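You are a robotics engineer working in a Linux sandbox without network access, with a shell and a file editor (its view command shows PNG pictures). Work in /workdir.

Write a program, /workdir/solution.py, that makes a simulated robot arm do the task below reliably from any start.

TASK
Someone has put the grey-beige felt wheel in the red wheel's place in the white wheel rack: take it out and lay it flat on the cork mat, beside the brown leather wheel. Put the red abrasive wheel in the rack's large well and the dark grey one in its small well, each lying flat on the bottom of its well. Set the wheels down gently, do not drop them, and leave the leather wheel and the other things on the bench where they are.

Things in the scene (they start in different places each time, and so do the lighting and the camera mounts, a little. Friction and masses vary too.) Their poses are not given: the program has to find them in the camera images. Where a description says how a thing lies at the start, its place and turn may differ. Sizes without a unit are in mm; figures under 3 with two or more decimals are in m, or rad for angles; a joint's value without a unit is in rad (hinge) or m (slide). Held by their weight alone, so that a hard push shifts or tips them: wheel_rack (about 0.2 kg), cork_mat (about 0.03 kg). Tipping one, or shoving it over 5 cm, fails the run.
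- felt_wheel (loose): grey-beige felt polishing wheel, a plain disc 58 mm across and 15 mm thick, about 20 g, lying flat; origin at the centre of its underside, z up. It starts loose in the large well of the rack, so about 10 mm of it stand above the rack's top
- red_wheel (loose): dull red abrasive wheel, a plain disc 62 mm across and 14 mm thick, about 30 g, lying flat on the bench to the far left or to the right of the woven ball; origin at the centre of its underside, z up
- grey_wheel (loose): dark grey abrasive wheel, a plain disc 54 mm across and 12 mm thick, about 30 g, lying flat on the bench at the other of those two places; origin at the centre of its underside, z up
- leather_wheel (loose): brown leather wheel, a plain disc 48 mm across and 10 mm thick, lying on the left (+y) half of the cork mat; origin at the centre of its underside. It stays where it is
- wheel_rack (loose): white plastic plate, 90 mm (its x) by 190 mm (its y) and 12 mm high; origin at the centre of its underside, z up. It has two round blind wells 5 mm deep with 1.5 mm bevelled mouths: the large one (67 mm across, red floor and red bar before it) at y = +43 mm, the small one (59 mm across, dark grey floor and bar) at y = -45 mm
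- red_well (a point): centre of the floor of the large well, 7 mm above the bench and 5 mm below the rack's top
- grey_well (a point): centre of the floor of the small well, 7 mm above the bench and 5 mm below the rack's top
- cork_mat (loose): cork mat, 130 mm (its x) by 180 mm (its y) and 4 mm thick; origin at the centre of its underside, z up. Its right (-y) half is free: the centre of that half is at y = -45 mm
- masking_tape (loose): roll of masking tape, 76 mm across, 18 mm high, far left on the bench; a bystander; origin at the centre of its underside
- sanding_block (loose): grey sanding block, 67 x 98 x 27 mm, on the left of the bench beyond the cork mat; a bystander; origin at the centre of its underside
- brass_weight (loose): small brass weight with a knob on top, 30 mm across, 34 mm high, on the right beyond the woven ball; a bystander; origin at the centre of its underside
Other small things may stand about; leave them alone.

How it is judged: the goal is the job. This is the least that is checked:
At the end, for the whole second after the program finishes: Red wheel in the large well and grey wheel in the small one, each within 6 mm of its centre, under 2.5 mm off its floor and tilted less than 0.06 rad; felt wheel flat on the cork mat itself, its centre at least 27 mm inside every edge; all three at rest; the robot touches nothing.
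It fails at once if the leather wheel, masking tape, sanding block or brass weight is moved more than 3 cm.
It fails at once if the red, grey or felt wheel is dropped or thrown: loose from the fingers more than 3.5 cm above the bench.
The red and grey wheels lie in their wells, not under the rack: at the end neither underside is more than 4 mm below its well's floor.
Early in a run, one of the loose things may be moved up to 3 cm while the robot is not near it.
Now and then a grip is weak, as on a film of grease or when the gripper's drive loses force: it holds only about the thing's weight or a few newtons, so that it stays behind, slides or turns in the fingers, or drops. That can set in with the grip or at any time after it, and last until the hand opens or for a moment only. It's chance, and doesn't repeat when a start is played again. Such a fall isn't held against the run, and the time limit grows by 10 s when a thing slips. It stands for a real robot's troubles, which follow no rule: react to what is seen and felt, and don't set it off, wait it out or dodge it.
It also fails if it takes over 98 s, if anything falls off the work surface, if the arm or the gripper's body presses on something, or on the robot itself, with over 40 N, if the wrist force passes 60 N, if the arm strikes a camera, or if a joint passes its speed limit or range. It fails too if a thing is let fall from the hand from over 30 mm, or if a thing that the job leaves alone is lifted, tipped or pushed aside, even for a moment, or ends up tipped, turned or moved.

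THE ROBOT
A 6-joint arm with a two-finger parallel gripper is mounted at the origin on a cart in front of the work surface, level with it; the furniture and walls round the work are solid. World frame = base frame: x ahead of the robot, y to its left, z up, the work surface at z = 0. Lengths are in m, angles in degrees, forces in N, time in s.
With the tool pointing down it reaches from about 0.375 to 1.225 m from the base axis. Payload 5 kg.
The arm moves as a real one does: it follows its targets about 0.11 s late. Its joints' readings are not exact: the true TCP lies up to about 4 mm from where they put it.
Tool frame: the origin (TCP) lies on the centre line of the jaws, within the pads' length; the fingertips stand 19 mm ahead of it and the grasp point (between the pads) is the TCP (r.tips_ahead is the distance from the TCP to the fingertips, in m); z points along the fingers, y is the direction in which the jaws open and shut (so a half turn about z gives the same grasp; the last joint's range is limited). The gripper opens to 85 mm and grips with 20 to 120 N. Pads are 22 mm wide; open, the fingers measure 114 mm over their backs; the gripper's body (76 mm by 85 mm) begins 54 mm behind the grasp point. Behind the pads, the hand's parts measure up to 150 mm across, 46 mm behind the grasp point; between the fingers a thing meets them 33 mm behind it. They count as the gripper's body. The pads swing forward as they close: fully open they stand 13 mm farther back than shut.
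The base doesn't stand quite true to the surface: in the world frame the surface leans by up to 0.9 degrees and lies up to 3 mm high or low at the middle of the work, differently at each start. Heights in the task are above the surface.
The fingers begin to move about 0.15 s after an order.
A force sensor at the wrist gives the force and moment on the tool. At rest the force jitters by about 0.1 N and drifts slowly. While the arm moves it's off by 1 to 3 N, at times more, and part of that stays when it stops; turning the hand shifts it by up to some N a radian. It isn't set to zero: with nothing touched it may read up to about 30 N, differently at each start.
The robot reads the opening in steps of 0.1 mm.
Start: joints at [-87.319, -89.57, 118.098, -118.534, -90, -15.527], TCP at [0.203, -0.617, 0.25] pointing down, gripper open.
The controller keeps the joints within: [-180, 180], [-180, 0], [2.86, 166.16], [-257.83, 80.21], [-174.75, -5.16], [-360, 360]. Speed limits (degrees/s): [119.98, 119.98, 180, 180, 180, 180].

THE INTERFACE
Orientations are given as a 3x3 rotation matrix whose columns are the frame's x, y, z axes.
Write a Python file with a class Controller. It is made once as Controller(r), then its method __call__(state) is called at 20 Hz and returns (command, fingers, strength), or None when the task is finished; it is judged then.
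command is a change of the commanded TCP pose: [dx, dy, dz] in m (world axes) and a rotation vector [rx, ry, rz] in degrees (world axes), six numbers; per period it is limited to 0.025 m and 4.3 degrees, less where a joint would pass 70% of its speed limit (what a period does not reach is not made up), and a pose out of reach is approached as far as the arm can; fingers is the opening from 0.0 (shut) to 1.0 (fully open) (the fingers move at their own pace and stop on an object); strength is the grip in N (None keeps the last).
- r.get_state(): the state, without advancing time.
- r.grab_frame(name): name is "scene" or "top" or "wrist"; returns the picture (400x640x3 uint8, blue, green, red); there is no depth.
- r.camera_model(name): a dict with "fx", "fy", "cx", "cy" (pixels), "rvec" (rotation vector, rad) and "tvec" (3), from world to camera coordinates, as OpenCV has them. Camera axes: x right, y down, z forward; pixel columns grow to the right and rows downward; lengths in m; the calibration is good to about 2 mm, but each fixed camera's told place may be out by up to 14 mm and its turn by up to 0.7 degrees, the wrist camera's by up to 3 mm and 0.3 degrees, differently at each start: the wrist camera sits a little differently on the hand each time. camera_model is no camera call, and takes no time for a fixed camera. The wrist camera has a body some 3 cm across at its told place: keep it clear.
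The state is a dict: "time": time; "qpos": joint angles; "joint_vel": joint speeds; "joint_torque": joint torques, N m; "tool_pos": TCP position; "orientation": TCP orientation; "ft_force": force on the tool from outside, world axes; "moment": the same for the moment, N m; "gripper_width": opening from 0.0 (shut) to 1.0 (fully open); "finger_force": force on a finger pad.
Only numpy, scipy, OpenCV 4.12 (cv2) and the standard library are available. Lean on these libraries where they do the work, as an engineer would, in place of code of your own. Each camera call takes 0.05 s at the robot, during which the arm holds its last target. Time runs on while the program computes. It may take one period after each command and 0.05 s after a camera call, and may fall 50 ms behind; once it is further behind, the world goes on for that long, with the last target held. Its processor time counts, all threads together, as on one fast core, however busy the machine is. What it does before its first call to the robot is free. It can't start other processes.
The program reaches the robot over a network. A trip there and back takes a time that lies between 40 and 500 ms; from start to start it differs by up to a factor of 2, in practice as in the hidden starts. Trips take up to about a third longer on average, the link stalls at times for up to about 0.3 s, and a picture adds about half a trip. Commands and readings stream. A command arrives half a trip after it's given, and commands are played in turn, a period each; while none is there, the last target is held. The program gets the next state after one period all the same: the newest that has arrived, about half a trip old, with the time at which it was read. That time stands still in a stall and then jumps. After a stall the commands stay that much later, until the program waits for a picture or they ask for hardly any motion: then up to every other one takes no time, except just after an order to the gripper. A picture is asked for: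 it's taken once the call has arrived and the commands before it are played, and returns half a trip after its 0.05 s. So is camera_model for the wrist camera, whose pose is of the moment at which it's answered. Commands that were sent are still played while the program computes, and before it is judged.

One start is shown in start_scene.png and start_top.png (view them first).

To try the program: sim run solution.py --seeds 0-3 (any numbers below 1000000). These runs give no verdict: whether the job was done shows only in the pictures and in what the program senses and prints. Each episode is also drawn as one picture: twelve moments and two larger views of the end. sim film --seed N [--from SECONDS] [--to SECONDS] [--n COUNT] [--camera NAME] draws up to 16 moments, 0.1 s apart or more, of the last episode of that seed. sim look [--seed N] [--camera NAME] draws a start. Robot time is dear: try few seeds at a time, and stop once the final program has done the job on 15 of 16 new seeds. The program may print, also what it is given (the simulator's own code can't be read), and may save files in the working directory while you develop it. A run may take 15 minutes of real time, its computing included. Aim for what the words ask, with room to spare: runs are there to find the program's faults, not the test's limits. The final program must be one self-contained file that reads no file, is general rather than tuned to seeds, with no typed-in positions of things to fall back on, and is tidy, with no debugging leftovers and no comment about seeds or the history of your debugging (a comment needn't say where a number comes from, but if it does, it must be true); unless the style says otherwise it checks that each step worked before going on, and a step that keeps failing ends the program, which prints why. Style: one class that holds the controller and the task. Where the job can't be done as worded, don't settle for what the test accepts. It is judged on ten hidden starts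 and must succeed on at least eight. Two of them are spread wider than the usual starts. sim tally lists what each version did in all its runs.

View /workdir/start_scene.png

View /workdir/start_top.png

```bash
cd /workdir; ls -la; sim --help; sim run --help; sim look --help; sim film --help; nproc; python3 -V
```

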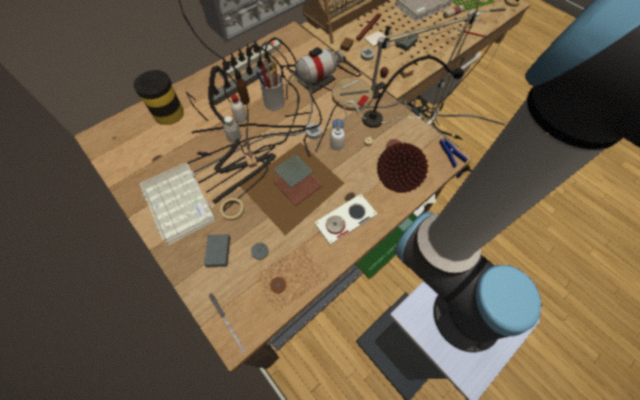

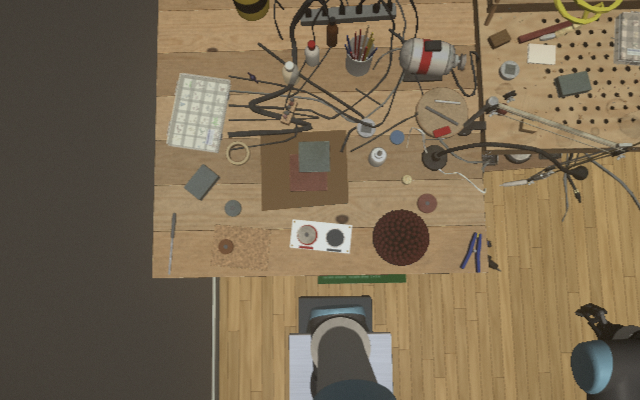

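```text
total 788
drwxr-xr-x  3 agent agent   4096 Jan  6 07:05 .
drwxr-xr-x 23 root  root    4096 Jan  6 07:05 ..
drwxr-xr-x  2 agent agent   4096 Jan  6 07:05 pics
-rw-r--r--  1 agent agent 414926 Jan  1  1970 start_scene.png
-rw-r--r--  1 agent agent 374951 Jan  1  1970 start_top.png
usage: sim [-h] {run,look,film,tally} ...

positional arguments:
  {run,look,film,tally}

options:
  -h, --help            show this help message and exit
usage: sim run [-h] [--seeds SEEDS] [--film] program

positional arguments:
  program

options:
  -h, --help     show this help message and exit
  --seeds SEEDS
  --film
usage: sim look [-h] [--seed SEED] [--camera CAMERA]

options:
  -h, --help       show this help message and exit
  --seed SEED
  --camera CAMERA
usage: sim film [-h] [--seed SEED] [--from START] [--to STOP] [--n N]
                [--camera CAMERA]

options:
  -h, --help       show this help message and exit
  --seed SEED
  --from START
  --to STOP
  --n N
  --camera CAMERA
4
Python 3.13.15
```

```bash
cd /workdir; python3 -c "
import cv2
im=cv2.imread('start_top.png');cv2.imwrite('z.png',cv2.resize(im[110:290,150:510],None,fx=4,fy=4,interpolation=cv2.INTER_CUBIC))"
for s in 1 2 3; do sim look --seed $s --camera top; done; sim look --seed 1 --camera wrist; ls pics; sim tally
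```

View /workdir/z.png

```text
picture: /workdir/pics/look_1.png
picture: /workdir/pics/look_2.png
picture: /workdir/pics/look_3.png
picture: /workdir/pics/look_4.png
look_1.png
look_2.png
look_3.png
look_4.png
no runs yet
```

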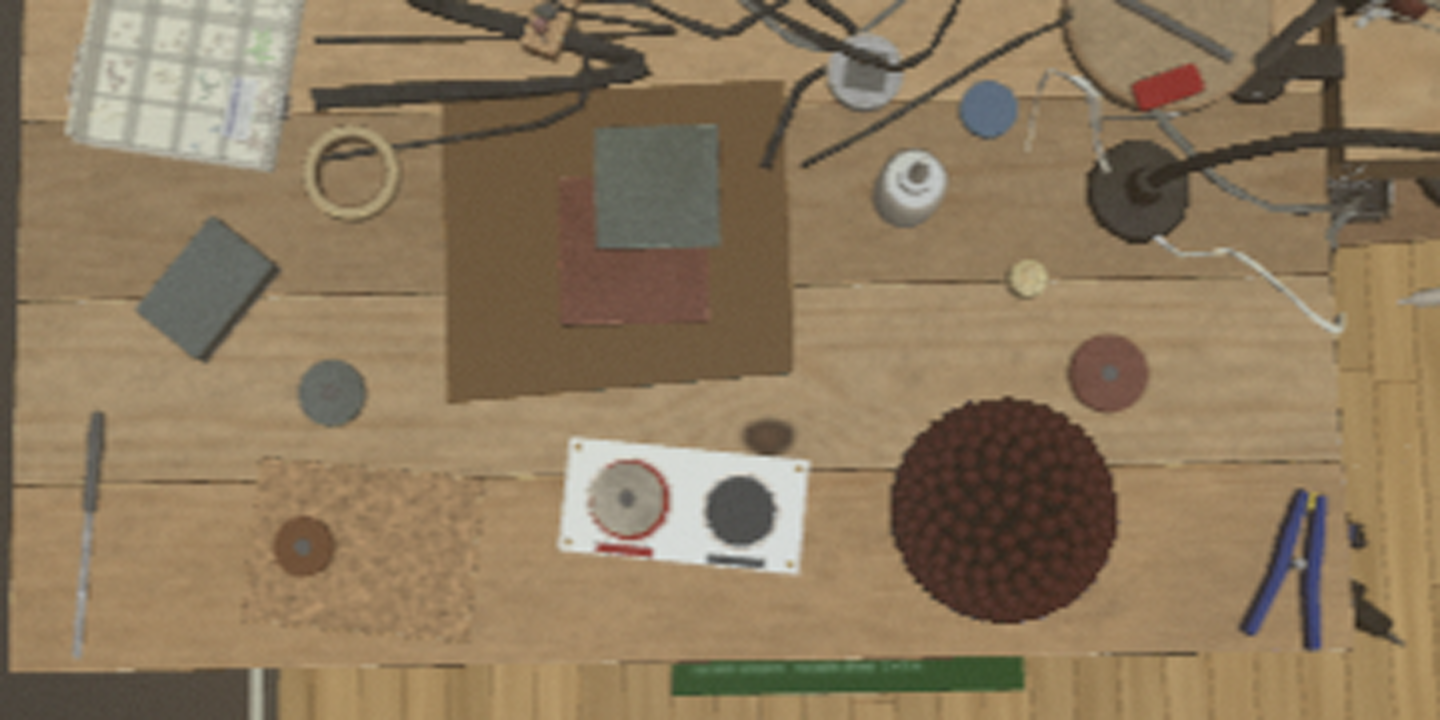

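```bash
cd /workdir; for s in 4 5 6 7 8; do sim look --seed $s --camera top; done; python3 -c "
import cv2,numpy as np
L=[cv2.imread(f'pics/look_{i}.png') for i in (1,2,3,5,6,7,8,9)]
print(L[0].shape)
L=[cv2.resize(i[100:300,130:530],None,fx=2,fy=2,interpolation=cv2.INTER_CUBIC) for i in L]
cv2.imwrite('z.png',np.vstack([np.hstack(L[i:i+2]) for i in range(0,8,2)]))"
```

View /workdir/z.png

View /workdir/pics/look_4.png

```text
picture: /workdir/pics/look_5.png
picture: /workdir/pics/look_6.png
picture: /workdir/pics/look_7.png
picture: /workdir/pics/look_8.png
picture: /workdir/pics/look_9.png
(400, 640, 3)
```

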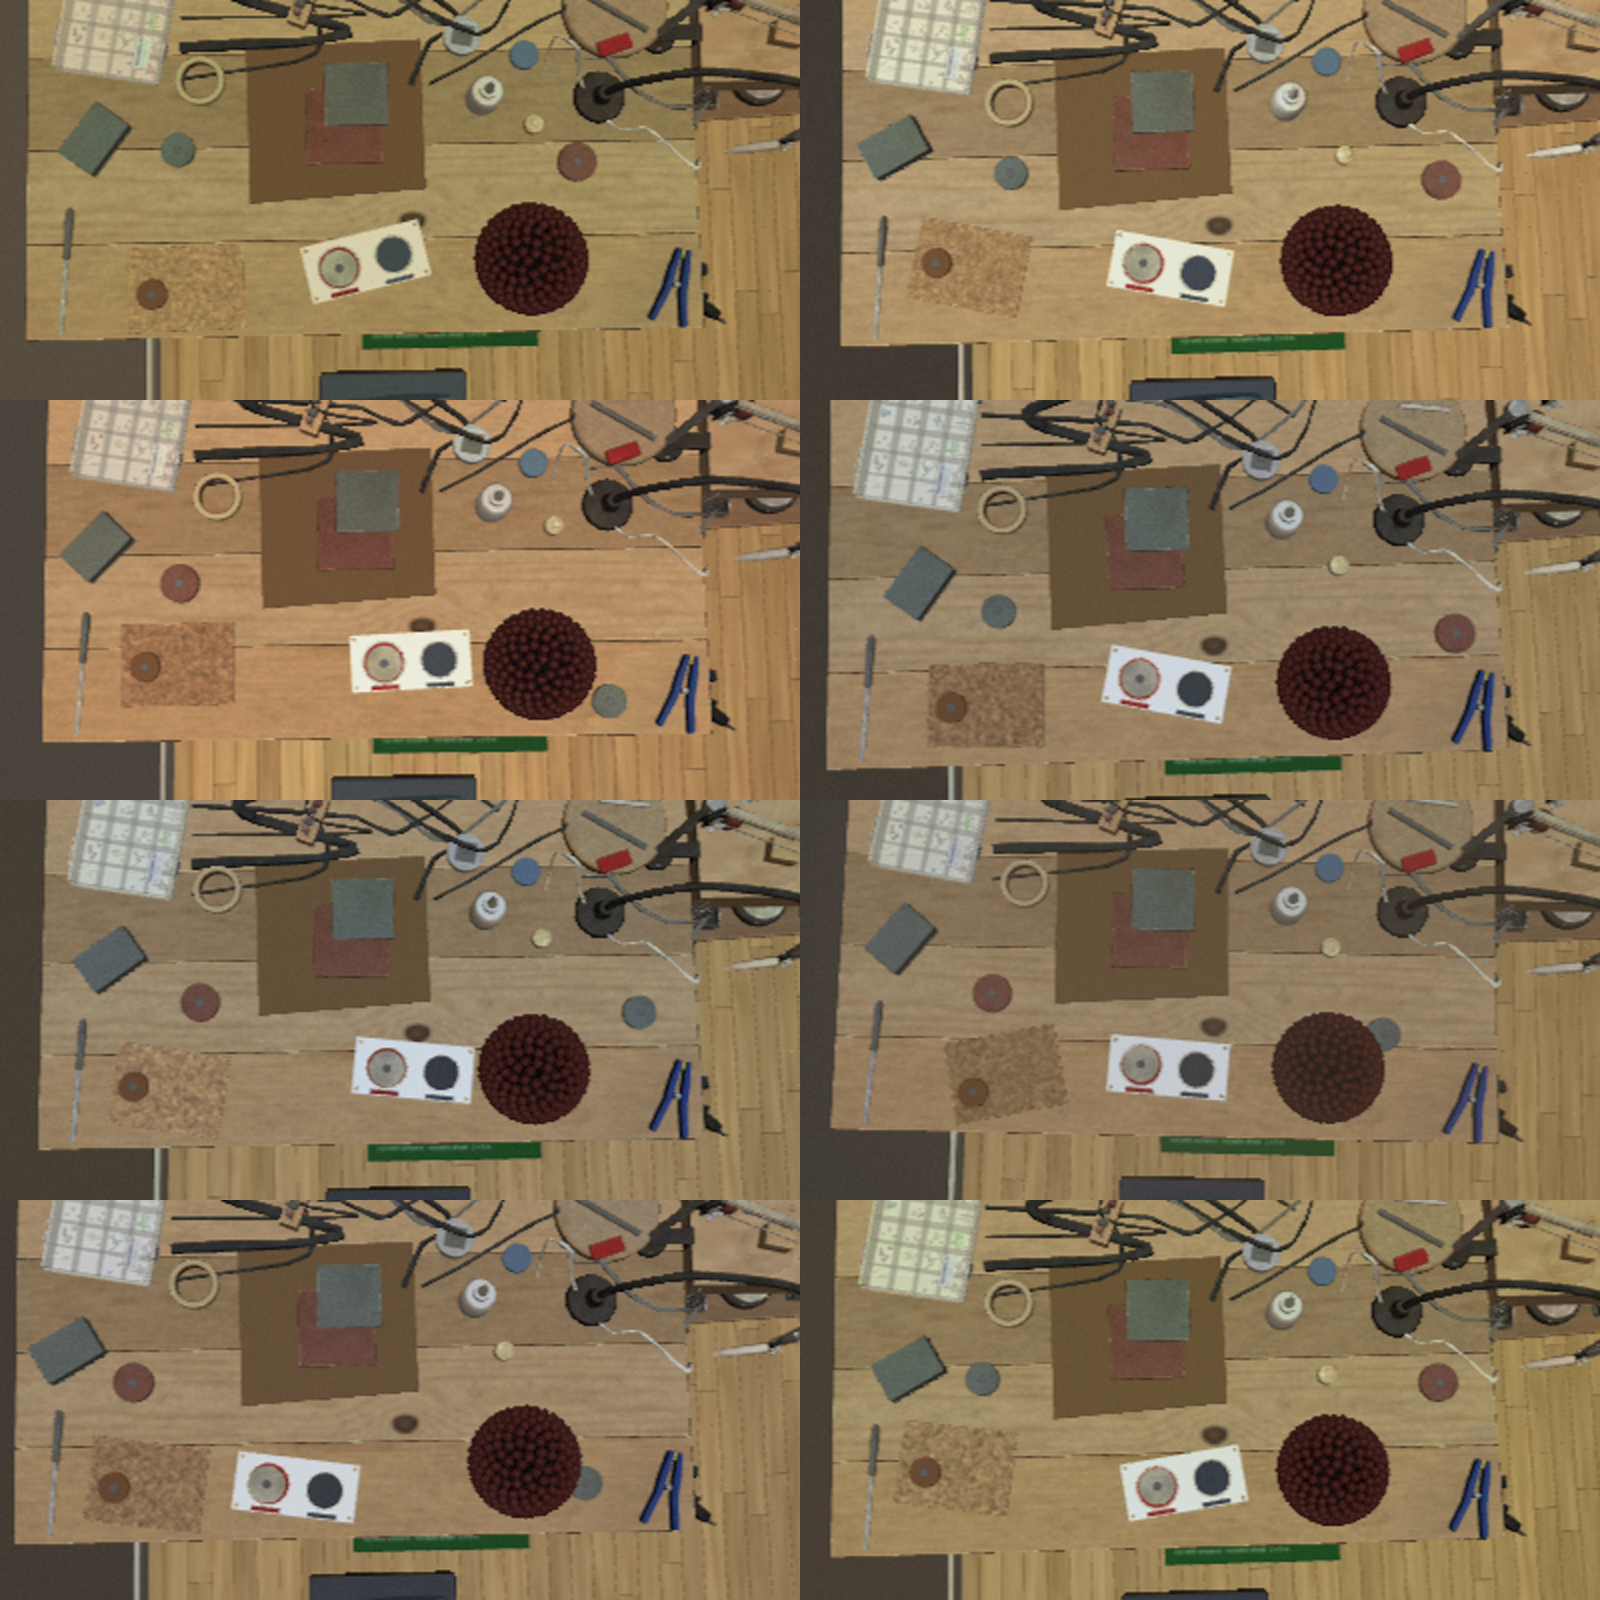

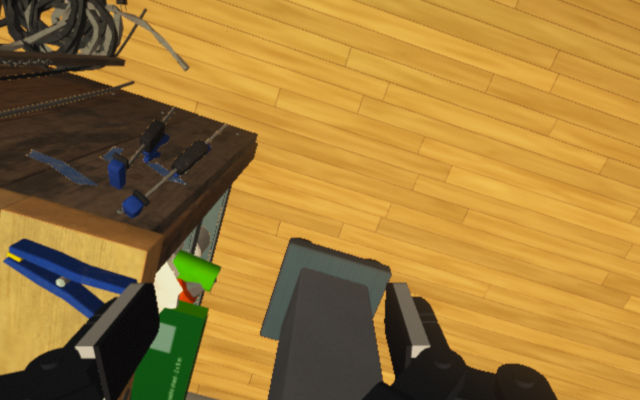

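```bash
cd /workdir; mkdir -p dev; cat > dev/probe0.py <<'E'
import numpy as np, cv2, pickle, time
class Controller:
    def __init__(s,r): s.r=r
    def __call__(s,st):
        r=s.r; print(st, r.tips_ahead, [a for a in dir(r) if a[0]!='_'])
        d={'st':st}
        for n in ('top','scene','wrist'):
            m=r.camera_model(n); R=cv2.Rodrigues(np.array(m['rvec'],float))[0]; C=-R.T@np.array(m['tvec']).ravel()
            print(n,m,C,R, r.get_state()['time']); d[n]=(r.grab_frame(n),m); print(r.get_state()['time'])
        O=np.array(st['orientation']); print('hand',O.T@(C-st['tool_pos']),O.T@R.T)
        pickle.dump(d,open('/workdir/dev/p0.pkl','wb'))
        return None
E
sim run dev/probe0.py --seeds 3; ls dev pics
```

```text
seed 3: ran (2.13 s)
  peaks (forces smoothed over 0.04 s; joint_speed as a share of its limit): {'wrist_N': 0.06, 'joint_speed': 0.0}
  printed:
    {'time': 0.0, 'qpos': array([ -87.31863575,  -89.57040571,  118.09801484, -118.53349446,
            -89.99974887,  -15.52715478]), 'joint_vel': array([-0.06118831,  0.07058977, -0.00616286,  0.08311552, -0.09352983,
           -0.06605996]), 'joint_torque': array([-7.37786099e-01, -4.15030030e+01, -4.15463887e+01, -4.12662558e+00,
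           -1.56255489e-02, -1.92813782e-03]), 'tool_pos': array([ 0.20310984, -0.61747143,  0.25034567]), 'orientation': array([[ 3.12476162e-01, -9.49925601e-01,  9.18360926e-06],
           [-9.49925596e-01, -3.12476161e-01, -1.02400857e-04],
           [ 1.00142854e-04,  2.32740812e-05, -9.99999995e-01]]), 'ft_force': array([2.06841052, 0.02041297, 0.24927916]), 'moment': array([-0.00903946, -0.02547166,  0.02261154]), 'finger_force': 0.0, 'gripper_width': 0.9993208430913348} 0.019 ['MotionError', 'camera_model', 'get_state', 'grab_frame', 'tips_ahead']
    top {'fx': 424.9331429961541, 'fy': 424.9331429961541, 'cx': 316.96451905100616, 'cy': 197.60137893785924, 'rvec': array([ 2.16083049, -2.18760898,  0.09405414]), 'tvec': array([0.05560912, 0.5551802 , 1.32373123])} [0.43539182 0.04554693 1.36818903] [[-0.01215988 -0.99991998 -0.00348747]
     [-0.9959308   0.01242269 -0.08926097]
     [ 0.08929716  0.00238788 -0.99600217]] 0.0
    0.1667
    scene {'fx': 341.3978992313683, 'fy': 341.3978992313683, 'cx': 322.38856819248366, 'cy': 194.52745088627063, 'rvec': array([ 1.15549825, -2.61571278,  0.67541853]), 'tvec': array([0.42649269, 0.34520052, 0.95957072])} [0.16612754 0.42440013 1.00703602] [[-6.73275829e-01 -7.39390934e-01 -8.39511376e-04]
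     [-6.46549226e-01  5.89285949e-01 -4.84475147e-01]
     [ 3.58711244e-01 -3.25642621e-01 -8.74804622e-01]] 0.1667
    0.3833
    wrist {'fx': 398.16605027208817, 'fy': 398.16605027208817, 'cx': 324.2768304462786, 'cy': 200.00207110389564, 'rvec': array([-0.480338  ,  3.01061232,  0.50444542]), 'tvec': array([-0.01759587,  0.57086408,  0.59117092])} [ 0.21087755 -0.70155606  0.37286487] [[-9.50384204e-01 -3.11077950e-01 -6.11642777e-04]
     [-2.94287330e-01  8.98445920e-01  3.25867911e-01]
     [-1.00820794e-01  3.09879714e-01 -9.45415110e-01]] 0.525
    0.7833
    hand [ 0.08231364  0.01889854 -0.12251052] [[-1.47156201e-03 -9.45381919e-01 -3.25961443e-01]
     [ 9.99998716e-01 -1.18427852e-03 -1.07977377e-03]
     [ 6.34769465e-04 -3.25962613e-01  9.45382447e-01]]
1 run
dev:
p0.pkl
probe0.py

pics:
look_1.png
look_2.png
look_3.png
look_4.png
look_5.png
look_6.png
look_7.png
look_8.png
look_9.png
```

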